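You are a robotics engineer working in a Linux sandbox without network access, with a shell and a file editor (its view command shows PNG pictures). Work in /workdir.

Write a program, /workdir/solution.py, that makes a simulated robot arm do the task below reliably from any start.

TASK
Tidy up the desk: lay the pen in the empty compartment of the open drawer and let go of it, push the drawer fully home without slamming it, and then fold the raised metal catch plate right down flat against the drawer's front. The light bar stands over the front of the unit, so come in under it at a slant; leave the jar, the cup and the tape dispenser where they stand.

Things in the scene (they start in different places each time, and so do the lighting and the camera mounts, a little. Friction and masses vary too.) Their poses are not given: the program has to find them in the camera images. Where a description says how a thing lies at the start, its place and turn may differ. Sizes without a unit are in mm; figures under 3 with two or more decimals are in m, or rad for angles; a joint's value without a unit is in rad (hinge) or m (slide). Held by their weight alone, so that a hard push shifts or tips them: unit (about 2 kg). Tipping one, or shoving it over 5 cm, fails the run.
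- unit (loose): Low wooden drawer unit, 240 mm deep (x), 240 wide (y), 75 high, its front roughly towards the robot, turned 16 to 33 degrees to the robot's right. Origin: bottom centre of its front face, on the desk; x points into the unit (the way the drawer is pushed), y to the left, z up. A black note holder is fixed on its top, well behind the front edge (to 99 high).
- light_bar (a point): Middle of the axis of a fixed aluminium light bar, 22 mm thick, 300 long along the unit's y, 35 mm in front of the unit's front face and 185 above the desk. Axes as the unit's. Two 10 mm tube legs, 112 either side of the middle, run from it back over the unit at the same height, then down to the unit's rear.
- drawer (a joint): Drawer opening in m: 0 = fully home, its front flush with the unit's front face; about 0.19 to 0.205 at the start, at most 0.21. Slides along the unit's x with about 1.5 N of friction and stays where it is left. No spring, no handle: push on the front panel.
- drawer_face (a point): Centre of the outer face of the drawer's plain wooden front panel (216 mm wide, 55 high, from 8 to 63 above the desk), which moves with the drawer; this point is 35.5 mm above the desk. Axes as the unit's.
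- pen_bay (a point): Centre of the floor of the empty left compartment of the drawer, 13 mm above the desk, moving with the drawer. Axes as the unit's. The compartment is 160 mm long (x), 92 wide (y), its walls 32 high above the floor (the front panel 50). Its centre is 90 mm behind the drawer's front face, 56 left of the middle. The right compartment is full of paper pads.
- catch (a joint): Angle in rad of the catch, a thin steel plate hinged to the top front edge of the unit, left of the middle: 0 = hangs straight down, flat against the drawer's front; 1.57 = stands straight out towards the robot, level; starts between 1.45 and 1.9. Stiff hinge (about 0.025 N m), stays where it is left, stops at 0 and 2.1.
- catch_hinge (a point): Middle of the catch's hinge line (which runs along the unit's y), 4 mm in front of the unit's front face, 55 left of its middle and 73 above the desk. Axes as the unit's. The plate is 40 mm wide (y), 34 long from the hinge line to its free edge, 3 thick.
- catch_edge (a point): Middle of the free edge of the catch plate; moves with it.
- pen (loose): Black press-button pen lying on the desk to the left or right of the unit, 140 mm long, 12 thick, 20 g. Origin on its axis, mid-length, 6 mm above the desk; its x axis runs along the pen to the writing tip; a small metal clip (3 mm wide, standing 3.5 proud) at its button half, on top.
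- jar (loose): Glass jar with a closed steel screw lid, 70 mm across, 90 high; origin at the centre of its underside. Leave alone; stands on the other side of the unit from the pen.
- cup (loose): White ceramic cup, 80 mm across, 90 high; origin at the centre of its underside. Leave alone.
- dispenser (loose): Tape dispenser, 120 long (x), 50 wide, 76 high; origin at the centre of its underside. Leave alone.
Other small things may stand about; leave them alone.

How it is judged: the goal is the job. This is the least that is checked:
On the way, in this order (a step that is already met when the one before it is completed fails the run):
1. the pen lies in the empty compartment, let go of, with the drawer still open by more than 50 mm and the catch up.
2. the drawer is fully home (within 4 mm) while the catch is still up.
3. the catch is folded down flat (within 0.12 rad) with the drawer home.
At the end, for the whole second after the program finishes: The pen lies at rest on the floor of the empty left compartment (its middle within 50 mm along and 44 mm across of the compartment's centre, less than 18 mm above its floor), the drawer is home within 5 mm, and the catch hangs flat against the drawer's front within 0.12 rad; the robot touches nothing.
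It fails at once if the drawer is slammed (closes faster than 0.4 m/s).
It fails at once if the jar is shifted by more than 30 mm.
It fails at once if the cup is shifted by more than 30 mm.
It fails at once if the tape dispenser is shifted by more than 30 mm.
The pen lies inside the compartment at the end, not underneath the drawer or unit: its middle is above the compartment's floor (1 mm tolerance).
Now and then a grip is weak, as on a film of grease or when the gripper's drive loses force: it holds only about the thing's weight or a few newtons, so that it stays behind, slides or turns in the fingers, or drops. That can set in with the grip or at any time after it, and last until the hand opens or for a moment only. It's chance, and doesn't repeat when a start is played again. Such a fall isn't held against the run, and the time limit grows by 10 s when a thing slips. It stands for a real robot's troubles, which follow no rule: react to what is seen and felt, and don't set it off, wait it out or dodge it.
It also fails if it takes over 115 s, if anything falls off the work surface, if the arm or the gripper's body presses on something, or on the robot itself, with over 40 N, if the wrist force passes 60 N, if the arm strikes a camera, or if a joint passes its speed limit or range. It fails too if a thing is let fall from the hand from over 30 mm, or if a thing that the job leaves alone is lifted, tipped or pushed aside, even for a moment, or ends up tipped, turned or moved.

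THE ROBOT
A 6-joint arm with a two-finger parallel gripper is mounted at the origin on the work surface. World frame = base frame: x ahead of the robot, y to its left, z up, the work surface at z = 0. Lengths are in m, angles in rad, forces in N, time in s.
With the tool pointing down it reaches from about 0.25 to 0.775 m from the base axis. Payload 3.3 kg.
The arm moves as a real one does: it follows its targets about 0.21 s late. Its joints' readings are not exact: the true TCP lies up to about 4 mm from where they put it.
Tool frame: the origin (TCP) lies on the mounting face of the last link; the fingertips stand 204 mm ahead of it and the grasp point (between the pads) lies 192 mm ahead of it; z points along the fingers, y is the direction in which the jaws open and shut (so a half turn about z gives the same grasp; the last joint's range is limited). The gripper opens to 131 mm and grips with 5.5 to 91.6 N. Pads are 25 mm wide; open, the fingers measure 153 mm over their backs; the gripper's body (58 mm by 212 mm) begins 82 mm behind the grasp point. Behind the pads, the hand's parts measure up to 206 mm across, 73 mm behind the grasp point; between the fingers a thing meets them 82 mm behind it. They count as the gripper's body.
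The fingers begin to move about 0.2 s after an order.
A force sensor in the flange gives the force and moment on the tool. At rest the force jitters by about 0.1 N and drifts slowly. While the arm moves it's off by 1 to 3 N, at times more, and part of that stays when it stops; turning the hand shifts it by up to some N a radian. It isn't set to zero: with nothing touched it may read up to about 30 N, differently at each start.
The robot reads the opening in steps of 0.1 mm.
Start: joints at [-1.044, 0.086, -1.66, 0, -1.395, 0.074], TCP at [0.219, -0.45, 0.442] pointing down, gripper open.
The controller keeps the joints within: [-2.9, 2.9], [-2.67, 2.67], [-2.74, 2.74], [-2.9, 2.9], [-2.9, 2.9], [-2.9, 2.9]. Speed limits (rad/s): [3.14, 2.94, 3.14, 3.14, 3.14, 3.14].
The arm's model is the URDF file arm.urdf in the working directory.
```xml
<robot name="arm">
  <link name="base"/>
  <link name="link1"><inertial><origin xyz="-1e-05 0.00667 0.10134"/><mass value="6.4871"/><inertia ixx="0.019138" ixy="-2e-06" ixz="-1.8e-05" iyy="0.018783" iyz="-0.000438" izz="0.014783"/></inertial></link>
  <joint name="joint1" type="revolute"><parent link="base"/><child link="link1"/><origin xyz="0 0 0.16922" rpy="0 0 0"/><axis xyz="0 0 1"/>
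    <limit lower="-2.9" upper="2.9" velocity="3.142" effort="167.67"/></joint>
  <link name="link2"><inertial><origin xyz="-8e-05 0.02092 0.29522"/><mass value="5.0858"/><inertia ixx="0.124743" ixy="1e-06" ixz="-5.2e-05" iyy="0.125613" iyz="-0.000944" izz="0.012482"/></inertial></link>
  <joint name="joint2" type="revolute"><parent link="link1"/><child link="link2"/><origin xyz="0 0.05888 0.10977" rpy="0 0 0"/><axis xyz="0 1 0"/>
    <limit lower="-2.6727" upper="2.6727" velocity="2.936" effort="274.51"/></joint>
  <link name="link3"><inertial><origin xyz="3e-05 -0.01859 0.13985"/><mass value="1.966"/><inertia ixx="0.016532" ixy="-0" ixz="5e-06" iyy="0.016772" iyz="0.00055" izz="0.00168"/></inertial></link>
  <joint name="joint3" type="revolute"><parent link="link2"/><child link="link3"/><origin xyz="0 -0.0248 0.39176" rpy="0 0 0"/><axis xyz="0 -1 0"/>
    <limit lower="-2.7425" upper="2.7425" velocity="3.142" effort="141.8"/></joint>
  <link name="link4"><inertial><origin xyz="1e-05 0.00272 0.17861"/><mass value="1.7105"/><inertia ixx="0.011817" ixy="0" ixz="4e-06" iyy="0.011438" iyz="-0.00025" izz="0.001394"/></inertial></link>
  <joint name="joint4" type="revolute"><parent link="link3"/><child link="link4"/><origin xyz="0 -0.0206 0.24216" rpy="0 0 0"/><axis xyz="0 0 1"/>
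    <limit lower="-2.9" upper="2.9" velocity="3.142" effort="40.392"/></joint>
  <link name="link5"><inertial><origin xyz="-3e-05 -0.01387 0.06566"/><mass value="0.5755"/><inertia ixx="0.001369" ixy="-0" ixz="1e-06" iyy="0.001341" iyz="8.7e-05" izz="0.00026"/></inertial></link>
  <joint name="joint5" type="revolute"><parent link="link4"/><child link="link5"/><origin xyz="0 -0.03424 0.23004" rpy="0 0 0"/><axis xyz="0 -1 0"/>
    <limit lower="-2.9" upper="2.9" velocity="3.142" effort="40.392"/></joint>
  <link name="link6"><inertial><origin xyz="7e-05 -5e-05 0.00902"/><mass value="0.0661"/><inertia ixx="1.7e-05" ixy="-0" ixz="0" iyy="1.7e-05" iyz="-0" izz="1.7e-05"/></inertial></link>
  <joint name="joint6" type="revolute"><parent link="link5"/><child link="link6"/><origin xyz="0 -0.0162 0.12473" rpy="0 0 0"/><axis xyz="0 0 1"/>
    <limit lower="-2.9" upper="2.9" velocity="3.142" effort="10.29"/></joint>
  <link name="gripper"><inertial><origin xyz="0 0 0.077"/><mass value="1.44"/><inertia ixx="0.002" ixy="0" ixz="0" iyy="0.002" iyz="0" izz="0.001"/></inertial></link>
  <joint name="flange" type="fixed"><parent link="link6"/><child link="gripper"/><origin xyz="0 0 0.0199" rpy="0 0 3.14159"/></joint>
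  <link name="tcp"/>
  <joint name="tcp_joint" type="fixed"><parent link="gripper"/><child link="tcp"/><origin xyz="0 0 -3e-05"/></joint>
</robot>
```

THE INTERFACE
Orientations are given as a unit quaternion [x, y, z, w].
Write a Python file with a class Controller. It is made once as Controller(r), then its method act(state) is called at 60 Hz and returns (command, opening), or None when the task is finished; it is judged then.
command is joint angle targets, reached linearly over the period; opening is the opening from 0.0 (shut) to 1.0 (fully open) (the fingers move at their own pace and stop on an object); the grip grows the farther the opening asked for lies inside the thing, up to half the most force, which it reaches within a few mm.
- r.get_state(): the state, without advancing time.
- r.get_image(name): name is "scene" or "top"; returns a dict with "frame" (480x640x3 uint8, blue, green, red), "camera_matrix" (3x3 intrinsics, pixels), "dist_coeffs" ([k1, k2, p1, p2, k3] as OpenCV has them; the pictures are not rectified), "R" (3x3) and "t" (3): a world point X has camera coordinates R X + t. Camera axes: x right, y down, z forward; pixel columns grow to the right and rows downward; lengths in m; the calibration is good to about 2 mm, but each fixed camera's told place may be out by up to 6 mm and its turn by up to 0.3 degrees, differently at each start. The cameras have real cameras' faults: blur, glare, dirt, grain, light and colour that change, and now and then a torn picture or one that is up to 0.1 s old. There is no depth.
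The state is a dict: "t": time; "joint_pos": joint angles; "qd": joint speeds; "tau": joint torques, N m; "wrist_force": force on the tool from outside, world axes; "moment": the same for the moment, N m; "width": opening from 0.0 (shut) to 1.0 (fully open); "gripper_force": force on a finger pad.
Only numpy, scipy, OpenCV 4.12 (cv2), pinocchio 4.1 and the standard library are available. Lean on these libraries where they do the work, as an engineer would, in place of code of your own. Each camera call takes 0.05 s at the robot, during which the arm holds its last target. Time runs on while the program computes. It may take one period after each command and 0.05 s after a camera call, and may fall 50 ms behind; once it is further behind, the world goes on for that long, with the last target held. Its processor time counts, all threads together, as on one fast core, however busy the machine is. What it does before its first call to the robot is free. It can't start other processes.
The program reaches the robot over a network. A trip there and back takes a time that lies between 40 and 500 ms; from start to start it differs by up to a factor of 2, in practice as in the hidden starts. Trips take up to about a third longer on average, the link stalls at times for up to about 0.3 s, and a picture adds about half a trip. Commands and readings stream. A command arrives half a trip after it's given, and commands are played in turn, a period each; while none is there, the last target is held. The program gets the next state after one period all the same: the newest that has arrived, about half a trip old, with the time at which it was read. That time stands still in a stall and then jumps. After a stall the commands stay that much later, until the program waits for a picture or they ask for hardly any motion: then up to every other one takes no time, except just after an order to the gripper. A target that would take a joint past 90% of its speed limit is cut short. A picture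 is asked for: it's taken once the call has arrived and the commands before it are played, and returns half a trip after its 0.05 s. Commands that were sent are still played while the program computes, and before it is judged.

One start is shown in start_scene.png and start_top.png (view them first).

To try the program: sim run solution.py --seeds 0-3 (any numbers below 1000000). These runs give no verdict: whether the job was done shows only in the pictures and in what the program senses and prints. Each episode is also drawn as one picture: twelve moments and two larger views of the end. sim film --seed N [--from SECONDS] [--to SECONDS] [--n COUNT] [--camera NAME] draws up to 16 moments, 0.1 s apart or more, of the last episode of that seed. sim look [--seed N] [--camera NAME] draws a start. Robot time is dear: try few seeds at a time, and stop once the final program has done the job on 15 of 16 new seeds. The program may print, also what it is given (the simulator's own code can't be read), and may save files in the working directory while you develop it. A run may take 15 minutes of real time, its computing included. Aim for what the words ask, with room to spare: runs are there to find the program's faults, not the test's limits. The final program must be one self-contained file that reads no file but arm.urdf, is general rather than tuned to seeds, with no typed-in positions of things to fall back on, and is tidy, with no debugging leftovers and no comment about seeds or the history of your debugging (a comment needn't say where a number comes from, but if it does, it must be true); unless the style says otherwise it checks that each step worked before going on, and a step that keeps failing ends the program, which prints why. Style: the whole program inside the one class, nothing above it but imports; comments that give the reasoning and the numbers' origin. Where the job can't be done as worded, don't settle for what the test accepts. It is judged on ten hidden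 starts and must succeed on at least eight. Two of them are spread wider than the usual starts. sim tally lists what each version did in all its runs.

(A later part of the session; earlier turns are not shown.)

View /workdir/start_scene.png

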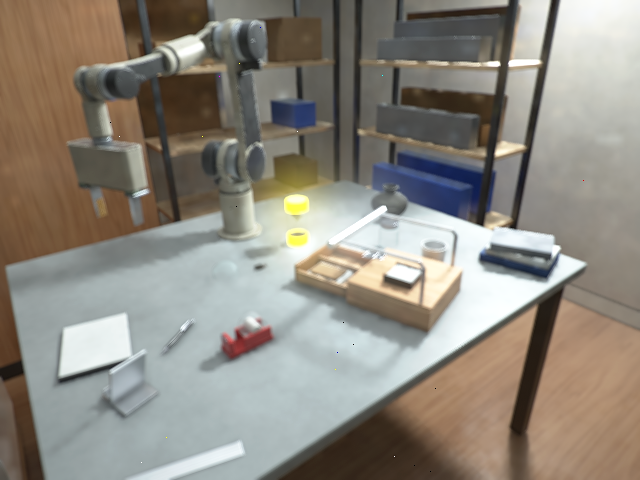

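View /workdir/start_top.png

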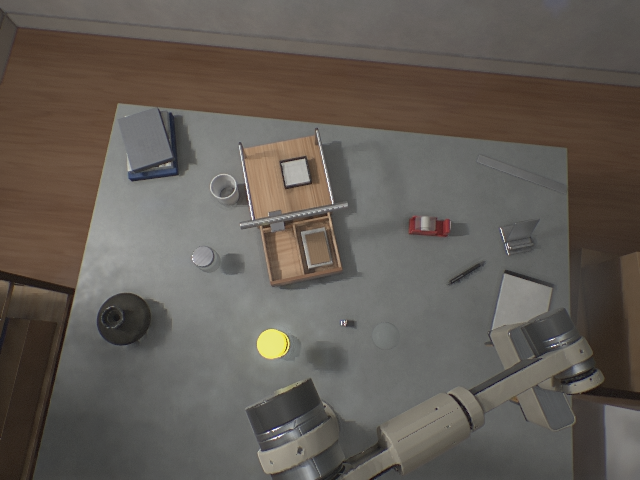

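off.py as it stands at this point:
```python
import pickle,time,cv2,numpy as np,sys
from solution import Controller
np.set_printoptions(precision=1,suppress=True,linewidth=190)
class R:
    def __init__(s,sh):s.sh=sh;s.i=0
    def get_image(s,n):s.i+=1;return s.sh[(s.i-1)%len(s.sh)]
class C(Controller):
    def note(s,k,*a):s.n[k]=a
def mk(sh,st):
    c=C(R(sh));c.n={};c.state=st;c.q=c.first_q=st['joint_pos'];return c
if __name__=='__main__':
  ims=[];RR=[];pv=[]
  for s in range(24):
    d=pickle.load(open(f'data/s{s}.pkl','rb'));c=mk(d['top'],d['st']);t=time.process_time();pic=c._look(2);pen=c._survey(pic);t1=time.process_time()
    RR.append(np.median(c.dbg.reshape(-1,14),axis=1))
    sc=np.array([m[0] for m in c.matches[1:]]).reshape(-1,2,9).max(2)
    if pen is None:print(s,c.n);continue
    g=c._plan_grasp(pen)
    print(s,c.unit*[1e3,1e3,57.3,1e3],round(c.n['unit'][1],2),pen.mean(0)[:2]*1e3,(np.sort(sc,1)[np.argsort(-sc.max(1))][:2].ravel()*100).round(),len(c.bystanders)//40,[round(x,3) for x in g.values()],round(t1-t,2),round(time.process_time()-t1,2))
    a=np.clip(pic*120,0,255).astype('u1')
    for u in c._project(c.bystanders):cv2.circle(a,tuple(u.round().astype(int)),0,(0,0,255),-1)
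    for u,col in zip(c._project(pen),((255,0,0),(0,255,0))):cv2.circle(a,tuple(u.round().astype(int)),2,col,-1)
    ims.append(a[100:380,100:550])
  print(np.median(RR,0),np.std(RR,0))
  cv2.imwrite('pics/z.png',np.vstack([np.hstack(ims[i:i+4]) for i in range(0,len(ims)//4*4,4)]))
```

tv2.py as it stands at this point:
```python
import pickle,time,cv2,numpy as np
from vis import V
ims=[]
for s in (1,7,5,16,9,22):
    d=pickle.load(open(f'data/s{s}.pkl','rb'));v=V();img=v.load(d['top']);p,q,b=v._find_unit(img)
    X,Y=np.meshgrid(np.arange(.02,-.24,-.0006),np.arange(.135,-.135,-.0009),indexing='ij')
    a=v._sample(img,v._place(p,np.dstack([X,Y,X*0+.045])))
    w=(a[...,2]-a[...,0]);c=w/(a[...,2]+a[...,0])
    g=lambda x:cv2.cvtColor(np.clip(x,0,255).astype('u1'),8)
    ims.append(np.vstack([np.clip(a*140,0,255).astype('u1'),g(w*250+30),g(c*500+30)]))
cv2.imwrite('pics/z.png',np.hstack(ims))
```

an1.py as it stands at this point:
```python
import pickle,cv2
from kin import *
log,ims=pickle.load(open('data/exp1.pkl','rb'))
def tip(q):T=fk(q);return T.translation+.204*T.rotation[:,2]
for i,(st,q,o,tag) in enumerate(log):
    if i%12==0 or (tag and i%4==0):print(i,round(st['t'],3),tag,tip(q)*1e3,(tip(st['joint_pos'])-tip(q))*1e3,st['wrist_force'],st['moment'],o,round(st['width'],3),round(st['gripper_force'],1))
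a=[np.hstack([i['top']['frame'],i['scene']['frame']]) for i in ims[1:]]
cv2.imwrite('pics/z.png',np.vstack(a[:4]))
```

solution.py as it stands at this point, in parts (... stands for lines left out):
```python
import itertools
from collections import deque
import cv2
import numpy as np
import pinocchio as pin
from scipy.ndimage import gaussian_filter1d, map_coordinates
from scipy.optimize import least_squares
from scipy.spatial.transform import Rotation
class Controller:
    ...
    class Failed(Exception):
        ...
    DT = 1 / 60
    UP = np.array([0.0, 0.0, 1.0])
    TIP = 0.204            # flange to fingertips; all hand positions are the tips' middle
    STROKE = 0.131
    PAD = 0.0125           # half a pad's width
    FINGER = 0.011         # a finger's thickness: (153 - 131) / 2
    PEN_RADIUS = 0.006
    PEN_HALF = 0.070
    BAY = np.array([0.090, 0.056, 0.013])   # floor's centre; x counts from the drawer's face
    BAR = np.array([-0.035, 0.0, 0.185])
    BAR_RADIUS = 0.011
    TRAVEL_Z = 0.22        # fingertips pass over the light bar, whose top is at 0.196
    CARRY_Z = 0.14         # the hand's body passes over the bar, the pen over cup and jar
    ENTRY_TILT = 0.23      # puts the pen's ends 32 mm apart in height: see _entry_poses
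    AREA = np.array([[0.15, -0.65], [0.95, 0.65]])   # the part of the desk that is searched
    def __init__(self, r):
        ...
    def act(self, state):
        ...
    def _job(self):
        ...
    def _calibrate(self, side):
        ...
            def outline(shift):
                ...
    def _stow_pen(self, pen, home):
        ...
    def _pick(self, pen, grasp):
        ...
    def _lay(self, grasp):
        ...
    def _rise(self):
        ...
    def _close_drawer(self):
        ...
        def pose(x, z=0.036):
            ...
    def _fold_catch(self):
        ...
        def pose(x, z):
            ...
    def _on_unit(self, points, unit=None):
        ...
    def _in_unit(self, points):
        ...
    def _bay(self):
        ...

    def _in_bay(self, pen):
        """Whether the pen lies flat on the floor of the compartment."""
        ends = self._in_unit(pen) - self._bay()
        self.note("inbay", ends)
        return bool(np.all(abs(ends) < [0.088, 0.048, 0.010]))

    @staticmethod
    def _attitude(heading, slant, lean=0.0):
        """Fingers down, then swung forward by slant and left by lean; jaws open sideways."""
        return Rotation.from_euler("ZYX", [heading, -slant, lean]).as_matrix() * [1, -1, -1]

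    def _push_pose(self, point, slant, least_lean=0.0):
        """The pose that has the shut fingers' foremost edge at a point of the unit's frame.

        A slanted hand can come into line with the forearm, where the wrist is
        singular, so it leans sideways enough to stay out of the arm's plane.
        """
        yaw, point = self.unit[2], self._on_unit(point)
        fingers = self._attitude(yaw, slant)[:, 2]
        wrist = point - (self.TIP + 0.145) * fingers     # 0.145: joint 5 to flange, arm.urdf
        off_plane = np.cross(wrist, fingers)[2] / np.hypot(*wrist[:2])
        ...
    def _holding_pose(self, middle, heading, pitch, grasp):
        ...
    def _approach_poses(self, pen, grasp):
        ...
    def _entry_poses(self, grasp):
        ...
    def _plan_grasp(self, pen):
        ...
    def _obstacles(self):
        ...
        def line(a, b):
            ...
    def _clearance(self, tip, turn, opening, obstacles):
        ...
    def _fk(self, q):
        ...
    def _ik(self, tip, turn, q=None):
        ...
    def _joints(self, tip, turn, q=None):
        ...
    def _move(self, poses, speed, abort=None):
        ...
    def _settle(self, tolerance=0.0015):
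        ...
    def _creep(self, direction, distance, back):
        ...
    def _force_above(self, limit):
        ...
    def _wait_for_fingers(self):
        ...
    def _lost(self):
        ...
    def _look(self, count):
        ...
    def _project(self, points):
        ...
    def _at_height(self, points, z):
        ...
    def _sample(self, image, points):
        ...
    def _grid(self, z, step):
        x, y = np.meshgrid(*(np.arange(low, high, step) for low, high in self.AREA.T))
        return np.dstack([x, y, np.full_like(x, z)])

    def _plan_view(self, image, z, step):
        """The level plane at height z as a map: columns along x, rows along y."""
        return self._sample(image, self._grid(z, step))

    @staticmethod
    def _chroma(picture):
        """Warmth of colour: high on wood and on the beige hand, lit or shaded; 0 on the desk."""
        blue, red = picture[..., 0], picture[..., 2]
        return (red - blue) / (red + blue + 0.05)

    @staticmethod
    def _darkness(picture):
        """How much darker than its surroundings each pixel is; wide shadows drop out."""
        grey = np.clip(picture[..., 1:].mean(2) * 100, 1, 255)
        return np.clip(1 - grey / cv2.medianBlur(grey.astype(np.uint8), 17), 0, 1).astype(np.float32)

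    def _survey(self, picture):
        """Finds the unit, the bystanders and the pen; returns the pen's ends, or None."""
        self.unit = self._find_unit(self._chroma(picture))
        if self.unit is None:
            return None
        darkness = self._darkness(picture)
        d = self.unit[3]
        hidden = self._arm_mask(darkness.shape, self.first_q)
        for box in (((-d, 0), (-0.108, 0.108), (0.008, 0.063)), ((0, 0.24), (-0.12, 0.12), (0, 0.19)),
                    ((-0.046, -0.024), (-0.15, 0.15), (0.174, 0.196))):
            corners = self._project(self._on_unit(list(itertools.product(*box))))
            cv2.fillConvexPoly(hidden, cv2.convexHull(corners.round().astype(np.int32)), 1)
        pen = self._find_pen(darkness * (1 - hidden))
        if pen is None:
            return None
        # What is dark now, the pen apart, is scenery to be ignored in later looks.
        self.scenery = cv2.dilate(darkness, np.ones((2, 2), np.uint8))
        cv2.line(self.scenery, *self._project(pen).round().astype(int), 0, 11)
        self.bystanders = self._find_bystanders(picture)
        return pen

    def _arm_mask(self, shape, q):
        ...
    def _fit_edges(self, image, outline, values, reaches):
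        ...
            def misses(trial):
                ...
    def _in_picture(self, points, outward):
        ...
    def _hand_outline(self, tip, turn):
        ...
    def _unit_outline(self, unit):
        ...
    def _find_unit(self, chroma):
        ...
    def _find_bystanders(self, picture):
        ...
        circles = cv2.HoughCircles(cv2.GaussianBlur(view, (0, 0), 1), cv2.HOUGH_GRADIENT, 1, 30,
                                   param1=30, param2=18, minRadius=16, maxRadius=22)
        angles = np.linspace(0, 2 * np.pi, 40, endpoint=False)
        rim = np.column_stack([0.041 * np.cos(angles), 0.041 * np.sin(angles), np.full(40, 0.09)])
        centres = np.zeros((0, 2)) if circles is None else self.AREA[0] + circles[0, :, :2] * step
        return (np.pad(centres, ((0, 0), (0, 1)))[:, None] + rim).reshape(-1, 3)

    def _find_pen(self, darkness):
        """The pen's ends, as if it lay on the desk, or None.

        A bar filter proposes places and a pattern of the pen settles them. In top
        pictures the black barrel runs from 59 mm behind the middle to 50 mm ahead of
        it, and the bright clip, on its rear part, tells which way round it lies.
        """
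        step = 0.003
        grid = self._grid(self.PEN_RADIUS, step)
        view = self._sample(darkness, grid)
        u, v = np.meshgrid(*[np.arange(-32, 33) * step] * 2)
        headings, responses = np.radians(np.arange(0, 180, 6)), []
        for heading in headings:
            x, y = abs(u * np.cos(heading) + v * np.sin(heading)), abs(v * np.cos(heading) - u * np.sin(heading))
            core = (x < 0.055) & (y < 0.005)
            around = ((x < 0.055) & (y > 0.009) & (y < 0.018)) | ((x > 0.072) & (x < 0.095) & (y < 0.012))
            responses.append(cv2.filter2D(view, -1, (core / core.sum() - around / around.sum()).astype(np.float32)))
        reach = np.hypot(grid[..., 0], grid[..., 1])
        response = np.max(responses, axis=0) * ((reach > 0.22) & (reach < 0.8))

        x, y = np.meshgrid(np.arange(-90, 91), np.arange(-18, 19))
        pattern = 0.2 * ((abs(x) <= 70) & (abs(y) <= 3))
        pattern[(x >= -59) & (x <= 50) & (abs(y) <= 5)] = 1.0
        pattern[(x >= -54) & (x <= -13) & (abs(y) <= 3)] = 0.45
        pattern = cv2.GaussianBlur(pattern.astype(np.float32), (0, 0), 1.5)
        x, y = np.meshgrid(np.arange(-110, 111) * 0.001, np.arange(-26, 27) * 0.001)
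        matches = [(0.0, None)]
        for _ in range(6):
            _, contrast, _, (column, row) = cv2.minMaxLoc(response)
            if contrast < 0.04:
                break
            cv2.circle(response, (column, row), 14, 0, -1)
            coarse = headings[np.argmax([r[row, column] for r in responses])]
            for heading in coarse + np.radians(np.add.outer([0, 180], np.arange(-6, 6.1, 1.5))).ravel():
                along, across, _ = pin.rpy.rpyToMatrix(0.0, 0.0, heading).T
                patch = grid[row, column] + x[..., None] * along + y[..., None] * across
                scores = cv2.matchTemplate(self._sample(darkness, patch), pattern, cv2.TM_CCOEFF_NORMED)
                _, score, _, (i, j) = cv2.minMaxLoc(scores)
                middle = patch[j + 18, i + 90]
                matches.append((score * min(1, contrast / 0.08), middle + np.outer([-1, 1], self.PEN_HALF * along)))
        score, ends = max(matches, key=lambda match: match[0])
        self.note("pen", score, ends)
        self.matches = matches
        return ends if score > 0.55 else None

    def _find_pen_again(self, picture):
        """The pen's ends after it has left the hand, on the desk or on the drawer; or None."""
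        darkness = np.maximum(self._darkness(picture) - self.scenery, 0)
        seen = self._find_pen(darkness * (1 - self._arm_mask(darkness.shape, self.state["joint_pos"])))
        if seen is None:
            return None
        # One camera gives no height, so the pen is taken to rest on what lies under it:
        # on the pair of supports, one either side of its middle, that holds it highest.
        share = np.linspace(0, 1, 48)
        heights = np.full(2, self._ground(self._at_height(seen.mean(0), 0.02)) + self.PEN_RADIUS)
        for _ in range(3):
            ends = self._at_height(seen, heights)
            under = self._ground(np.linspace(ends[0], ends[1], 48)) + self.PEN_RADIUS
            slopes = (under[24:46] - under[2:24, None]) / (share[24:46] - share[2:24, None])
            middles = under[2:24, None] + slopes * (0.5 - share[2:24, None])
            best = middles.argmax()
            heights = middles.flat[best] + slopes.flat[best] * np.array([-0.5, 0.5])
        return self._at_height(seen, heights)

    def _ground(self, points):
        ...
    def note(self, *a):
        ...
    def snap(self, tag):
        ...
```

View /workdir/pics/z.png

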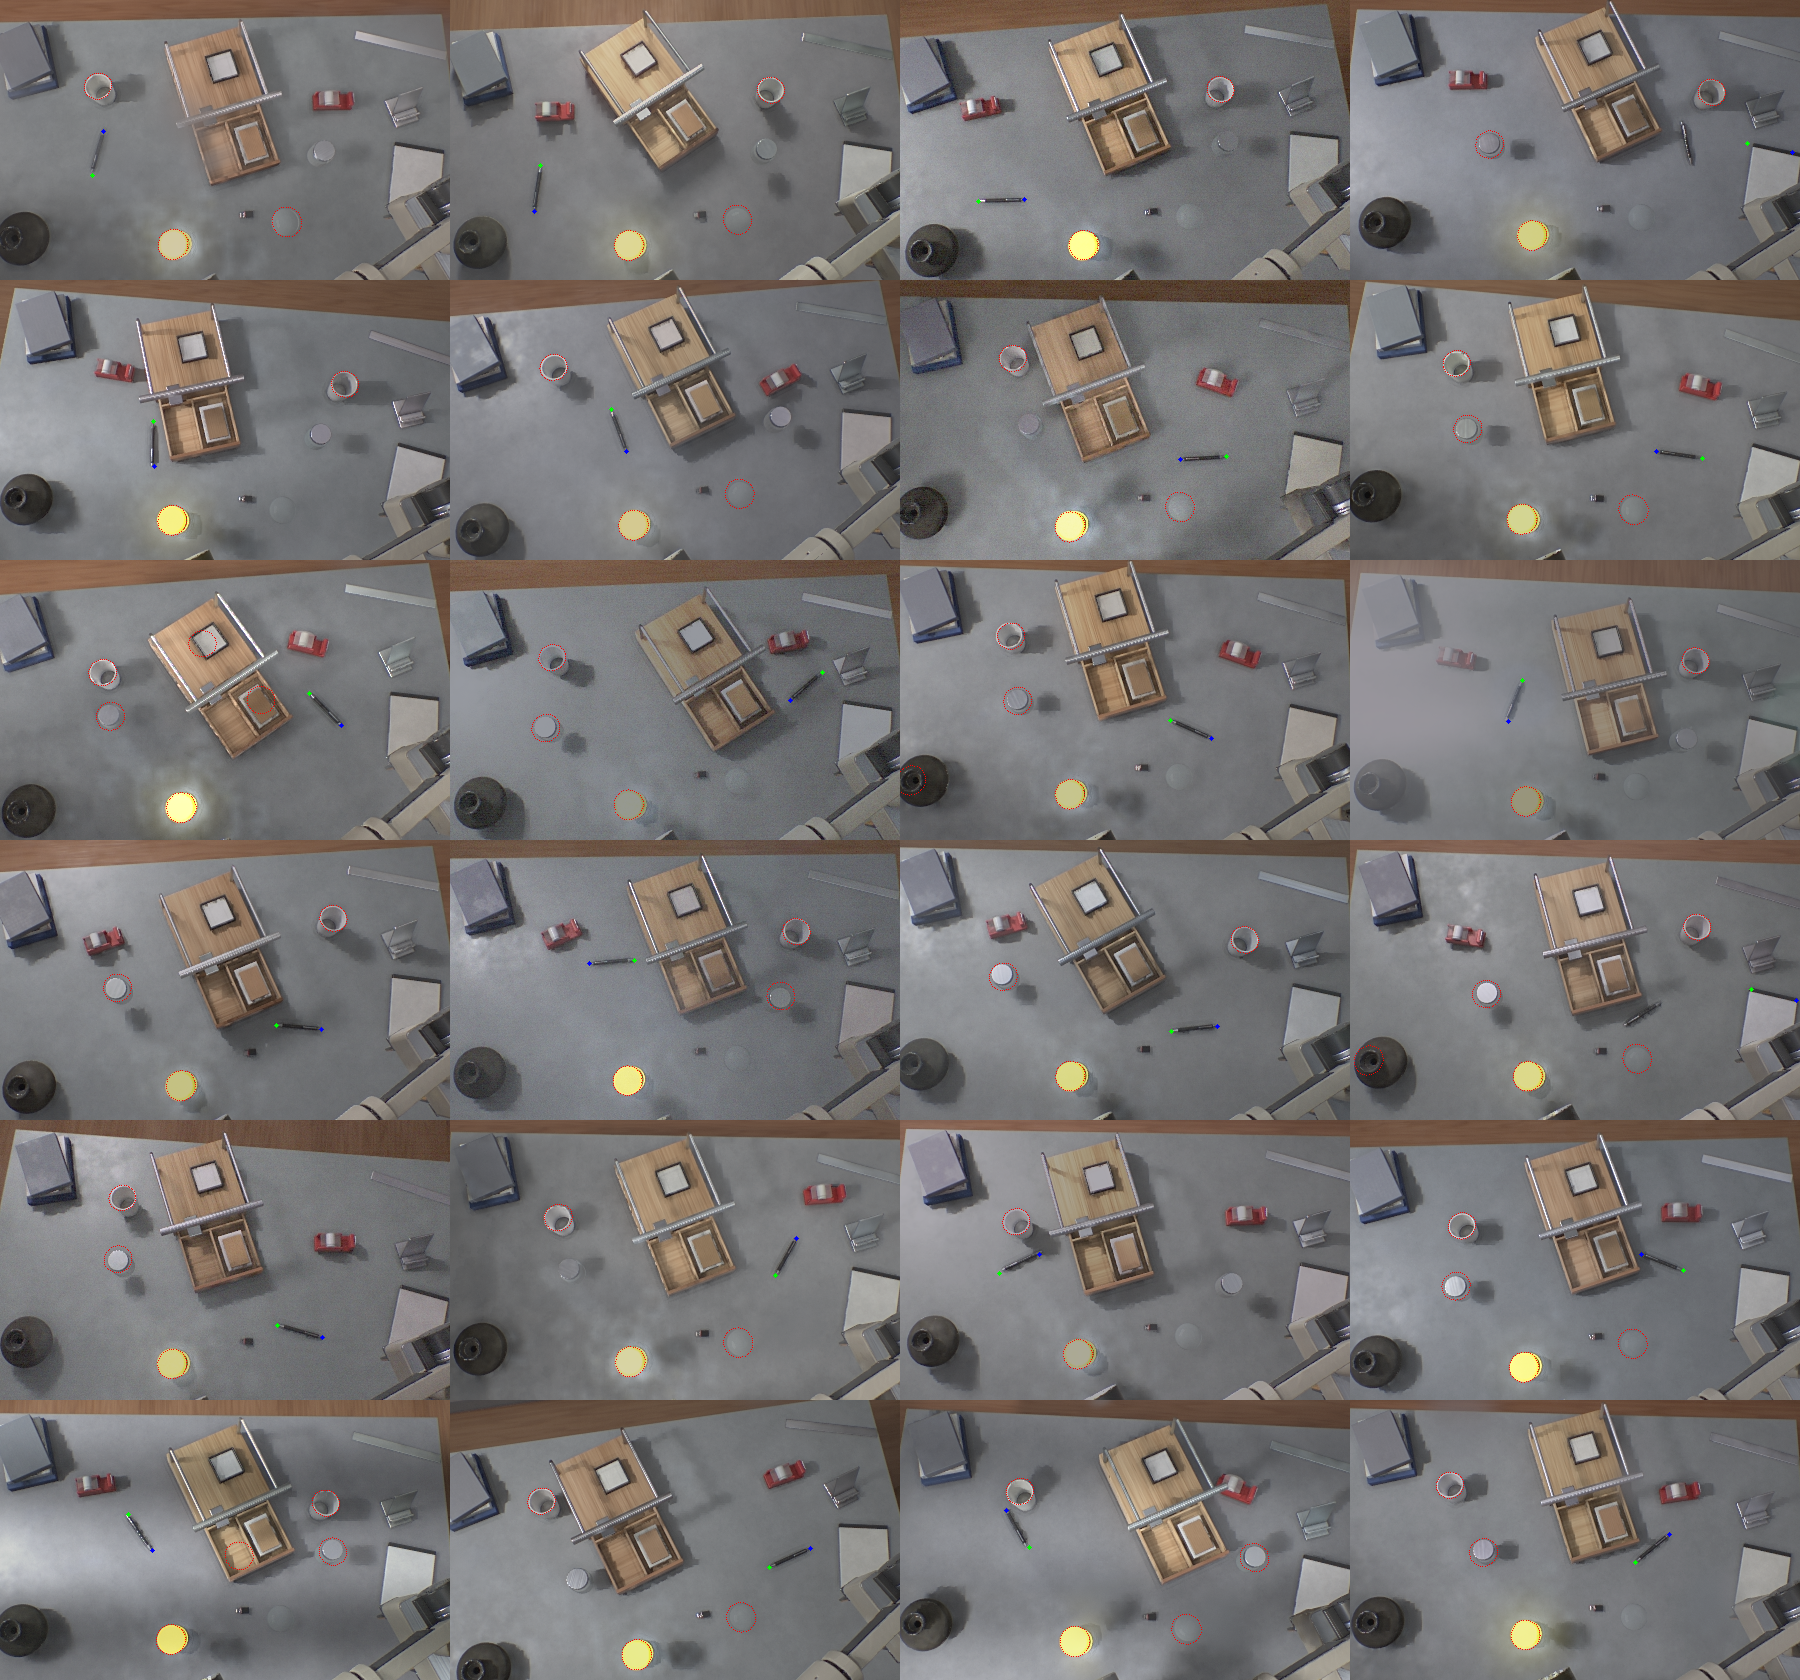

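```bash
cd /workdir; cat > pv2.py <<'E'
from off import *
ims=[]
for s in range(24):
    d=pickle.load(open(f'data/s{s}.pkl','rb'));c=mk(d['top'],d['st']);pic=c._look(2);pen=c._survey(pic)
    ms=sorted([m for m in c.matches[1:] if m[1].mean(0)[1]>-.55],key=lambda m:-m[0])
    for pen in [ms[0][1]]+([pen] if s in(3,15) else []):
        a=(pen[1]-pen[0])/.14;n=np.cross([0,0,1],a);X,Y=np.meshgrid(np.arange(-.1,.1,.0004),np.arange(-.024,.024,.0004))
        P=pen.mean(0)+X[...,None]*a+Y[...,None]*n;im=c._sample(pic,P);im=np.clip(im/np.median(im)*150,0,255).astype('u1')
        for x in(-70,-59,50,70):cv2.line(im,(int(250+x*2.5),0),(int(250+x*2.5),30),(0,0,255))
        for x in (0,470):cv2.line(im,(x,60),(x+30,60),(0,0,255))
        cv2.putText(im,str(s),(5,20),0,.6,(255,0,0),2);ims.append(im)
ims+=[ims[0]*0]*(-len(ims)%3)
cv2.imwrite('pics/z.png',np.vstack([np.hstack(ims[i:i+3]) for i in range(0,len(ims),3)]))
E
python3 pv2.py
```

View /workdir/pics/z.png

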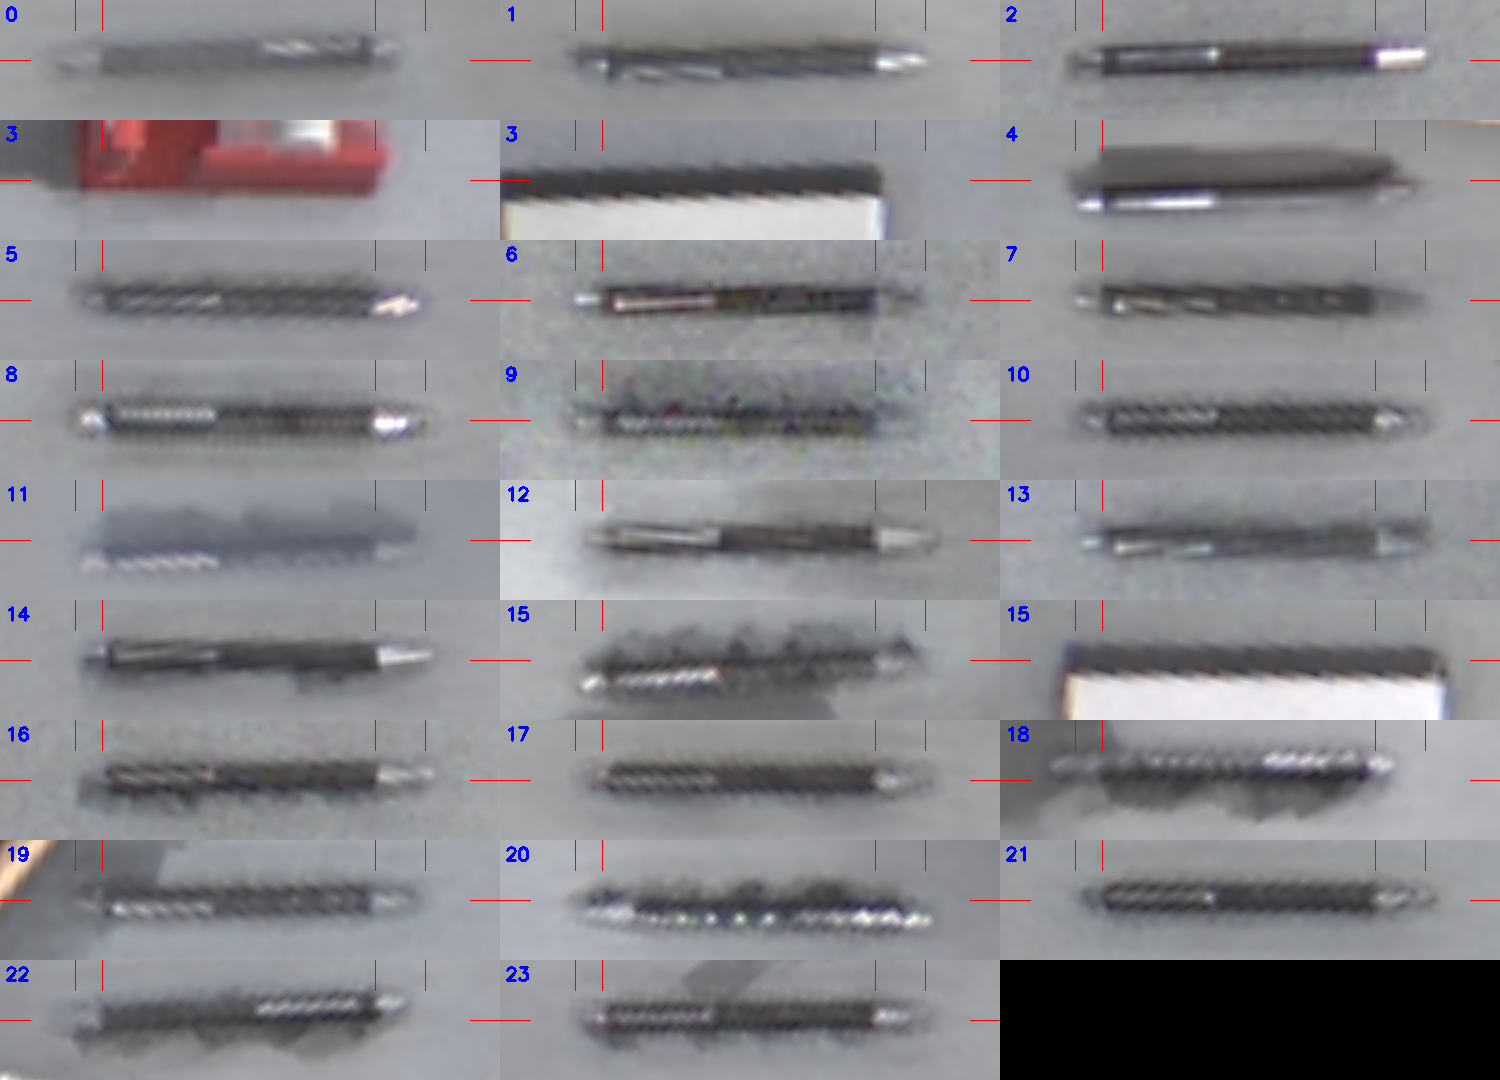

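```bash
cd /workdir; python3 - <<'E'
import re
s=open('solution.py').read()
a=s.index('    def _find_pen(self, darkness):');b=s.index('    def _find_pen_again')
s=s[:a]+'''    def _find_pen(self, marks):
        """The pen's ends, as if it lay on the desk, or None.

        A bar filter proposes places and two patterns settle them, one of the black
        barrel and one of the steel parts. The second keeps a shadow from pulling the
        match sideways and tells which way round the pen lies.
        """
        step = 0.003
        grid = self._grid(self.PEN_RADIUS, step)
        view = self._sample(marks[..., 0], grid)
        u, v = np.meshgrid(*[np.arange(-32, 33) * step] * 2)
        headings, responses = np.radians(np.arange(0, 180, 6)), []
        for heading in headings:
            x, y = abs(u * np.cos(heading) + v * np.sin(heading)), abs(v * np.cos(heading) - u * np.sin(heading))
            core = (x < 0.055) & (y < 0.005)
            around = ((x < 0.055) & (y > 0.009) & (y < 0.018)) | ((x > 0.072) & (x < 0.095) & (y < 0.012))
            responses.append(cv2.filter2D(view, -1, (core / core.sum() - around / around.sum()).astype(np.float32)))
        reach = np.hypot(grid[..., 0], grid[..., 1])
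        response = np.max(responses, axis=0) * ((reach > 0.22) & (reach < 0.8))

        # The patterns are in mm from the pen's middle, as measured in top pictures.
        x, y = np.meshgrid(np.arange(-90, 91), np.arange(-18, 19))
        barrel, clip = (x >= -59) & (x <= 50), (x >= -54) & (x <= -13)
        ends = (abs(x) <= 68) & ~barrel
        black = barrel * (abs(y) <= 5) - 0.4 * clip * (abs(y) <= 3) + 0.15 * ends * (abs(y) <= 3)
        steel = (0.15 * barrel + 0.85 * clip + 0.7 * ends) * (abs(y) <= 2)
        patterns = [cv2.GaussianBlur(p.astype(np.float32), (0, 0), 1.5) for p in (black, steel)]
        x, y = np.meshgrid(np.arange(-110, 111) * 0.001, np.arange(-31, 32) * 0.001)
        matches = [(0.0, None)]
        for _ in range(10):
            _, contrast, _, (column, row) = cv2.minMaxLoc(response)
            if contrast < 0.04:
                break
            cv2.circle(response, (column, row), 14, 0, -1)
            coarse = headings[np.argmax([r[row, column] for r in responses])]
            for heading in coarse + np.radians(np.add.outer([0, 180], np.arange(-6, 6.1, 1.5))).ravel():
                along, across, _ = pin.rpy.rpyToMatrix(0.0, 0.0, heading).T
                patch = grid[row, column] + x[..., None] * along + y[..., None] * across
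                # The steel that shines is on top of the pen, about 4 mm above its axis.
                seen = self._sample(marks[..., 0], patch), self._sample(marks[..., 1], patch + 0.004 * self.UP)
                scores = sum(cv2.matchTemplate(*pair, cv2.TM_CCOEFF_NORMED) for pair in zip(seen, patterns)) / 2
                _, score, _, (i, j) = cv2.minMaxLoc(scores)
                middle = patch[j + 18, i + 90]
                matches.append((score * min(1, contrast / 0.08), middle + np.outer([-1, 1], self.PEN_HALF * along)))
        score, ends = max(matches, key=lambda match: match[0])
        self.note("pen", score, ends)
        self.matches = matches
        return ends if score > 0.4 else None

'''+s[b:]
a=s.index('    @staticmethod\n    def _darkness');b=s.index('    def _survey')
s=s[:a]+'''    @staticmethod
    def _marks(picture):
        """Two layers: how much darker than its surroundings a pixel is, and thin glints."""
        grey = np.clip(picture[..., 1:].mean(2) * 100, 1, 255).astype(np.float32)
        around = cv2.medianBlur(grey.astype(np.uint8), 17)
        glints = cv2.morphologyEx(grey, cv2.MORPH_TOPHAT, np.ones((3, 3), np.uint8))
        return np.dstack([np.clip(1 - grey / around, 0, 1), np.clip(glints / around, 0, 0.4)])

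'''+s[b:]
s=s.replace('''        darkness = self._darkness(picture)
        d = self.unit[3]
        hidden = self._arm_mask(darkness.shape, self.first_q)''','''        marks = self._marks(picture)
        d = self.unit[3]
        hidden = self._arm_mask(marks.shape[:2], self.first_q)''').replace('self._find_pen(darkness * (1 - hidden))','self._find_pen(marks * (1 - hidden)[..., None])').replace('cv2.dilate(darkness,','cv2.dilate(marks,')
s=s.replace('''        darkness = np.maximum(self._darkness(picture) - self.scenery, 0)
        seen = self._find_pen(darkness * (1 - self._arm_mask(darkness.shape, self.state["joint_pos"])))''','''        marks = np.maximum(self._marks(picture) - self.scenery, 0)
        seen = self._find_pen(marks * (1 - self._arm_mask(marks.shape[:2], self.state["joint_pos"]))[..., None])''')
open('solution.py','w').write(s)
E
sed -i 's/\[ms\[0\]\[1\]\]+.*:/[pen]:/' pv2.py; OMP_NUM_THREADS=1 python3 off.py; python3 pv2.py
```

View /workdir/pics/z.png

```text
0 [621.2 -23.5  16.  201.9] 0.99 [515.3 370.6] [52. 79. 48. 63.] 3 [1, 0.23, 0.002, 0.044, 0.016] 0.97 0.07
1 [657.1  55.   32.1 194.3] 0.98 [402.1 424.2] [68. 78. 57. 67.] 3 [1, 0.23, 0.002, 0.044, 0.016] 0.96 0.06
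2 [654.4   5.9  17.8 198.6] 0.87 [388.3 371.9] [66. 85. 60. 66.] 2 [1, 0.23, 0.002, 0.044, 0.016] 0.96 0.08
3 [667.3 -77.9  25.9 191.4] 0.86 [ 466.2 -119.8] [37. 62. 42. 62.] 3 [-1, 0.23, 0.002, 0.044, np.float64(0.003)] 0.89 0.06
4 [615.8 107.7  17.5 198.2] 1.0 [446.9 217. ] [41. 68. 42. 52.] 2 [1, 0.23, -0.012, 0.044, np.float64(0.014)] 1.08 0.06
5 [652.5 -33.4  20.7 190. ] 0.97 [512.3 157.5] [67. 83. 66. 67.] 3 [1, 0.23, 0.002, 0.044, 0.016] 1.06 0.04
6 [635.9  78.7  22.6 204.7] 1.0 [ 429.2 -266. ] [56. 84. 51. 64.] 3 [-1, 0.23, 0.002, 0.044, 0.016] 1.0 0.07
7 [670.1  48.5  19.9 193.5] 0.96 [ 461.9 -322. ] [58. 82. 51. 63.] 4 [-1, 0.23, 0.002, 0.044, 0.016] 0.97 0.07
8 [580.9 -32.8  29.4 203. ] 0.94 [ 480.7 -339.3] [61. 83. 55. 59.] 5 [1, 0.23, 0.002, 0.044, 0.016] 0.88 0.08
9 [ 607.8 -122.7   28.8  200.6] 0.84 [ 575.8 -431.4] [56. 78. 45. 58.] 3 [1, 0.23, 0.002, 0.044, 0.016] 0.94 0.04
10 [666.7  13.8  18.4 196.9] 0.96 [ 427.9 -231.4] [66. 90. 60. 68.] 4 [1, 0.23, 0.002, 0.044, 0.016] 0.97 0.07
11 [575.8 -96.7  16.4 191. ] 0.82 [523.7 194.8] [41. 70. 38. 53.] 2 [1, 0.23, 0.002, 0.044, 0.016] 0.91 0.08
12 [600.2 -22.2  18.9 194.6] 0.99 [ 374.6 -232.4] [63. 83. 56. 64.] 3 [1, 0.23, 0.002, 0.044, 0.016] 1.08 0.08
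13 [636.7 -56.5  20.1 191.3] 0.99 [594.3 192.2] [58. 75. 56. 56.] 3 [-1, 0.23, 0.002, 0.044, 0.016] 1.04 0.06
14 [631.5  55.6  30.8 198.9] 0.98 [ 370.1 -231.8] [64. 77. 55. 65.] 3 [-1, 0.23, 0.002, 0.044, 0.016] 0.9 0.06
15 [629.4 -35.6  16.7 198.2] 0.98 [ 423.9 -207.5] [44. 72. 43. 53.] 5 [-1, 0.23, 0.002, 0.044, np.float64(0.013)] 0.97 0.08
16 [660.6  54.4  21.9 198.9] 0.98 [ 346.5 -248.2] [59. 81. 57. 59.] 3 [1, 0.23, 0.002, 0.044, 0.016] 0.95 0.08
17 [627.    1.9  22.3 192.5] 0.99 [ 539.1 -334.5] [65. 90. 60. 61.] 3 [-1, 0.23, 0.002, 0.044, 0.016] 0.93 0.04
18 [624.6  79.3  17.2 203.5] 0.99 [505.1 327.7] [48. 61. 45. 45.] 2 [1, 0.45, 0.002, 0.044, 0.016] 1.02 0.06
19 [655.8 -52.7  17.  193.2] 0.98 [ 537.1 -289.2] [66. 83. 62. 62.] 4 [-1, 0.23, 0.002, 0.044, 0.016] 0.93 0.07
20 [615.4 -63.   24.9 196.5] 0.96 [547.9 236.6] [56. 73. 40. 56.] 4 [-1, 0.23, 0.002, 0.044, 0.016] 0.94 0.04
21 [632.4 123.1  17.3 199.5] 0.95 [ 442.2 -367.2] [65. 90. 65. 70.] 3 [-1, 0.23, 0.002, 0.044, 0.016] 0.93 0.06
22 [ 626.4 -125.3   27.2  196.6] 0.84 [561.3 342. ] [48. 81. 42. 54.] 4 [1, 0.23, 0.002, 0.044, 0.016] 0.95 0.04
23 [664.  -49.9  17.6 199.2] 0.96 [ 495.5 -261.5] [61. 87. 60. 66.] 3 [1, 0.23, 0.002, 0.044, 0.016] 0.89 0.05
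[-0.  -0.5 -0.4  0.   0.   0.   0.3 -0.1 -0.2] [0.2 0.5 0.1 0.1 0.1 0.1 0.1 0.2 0.3]
```

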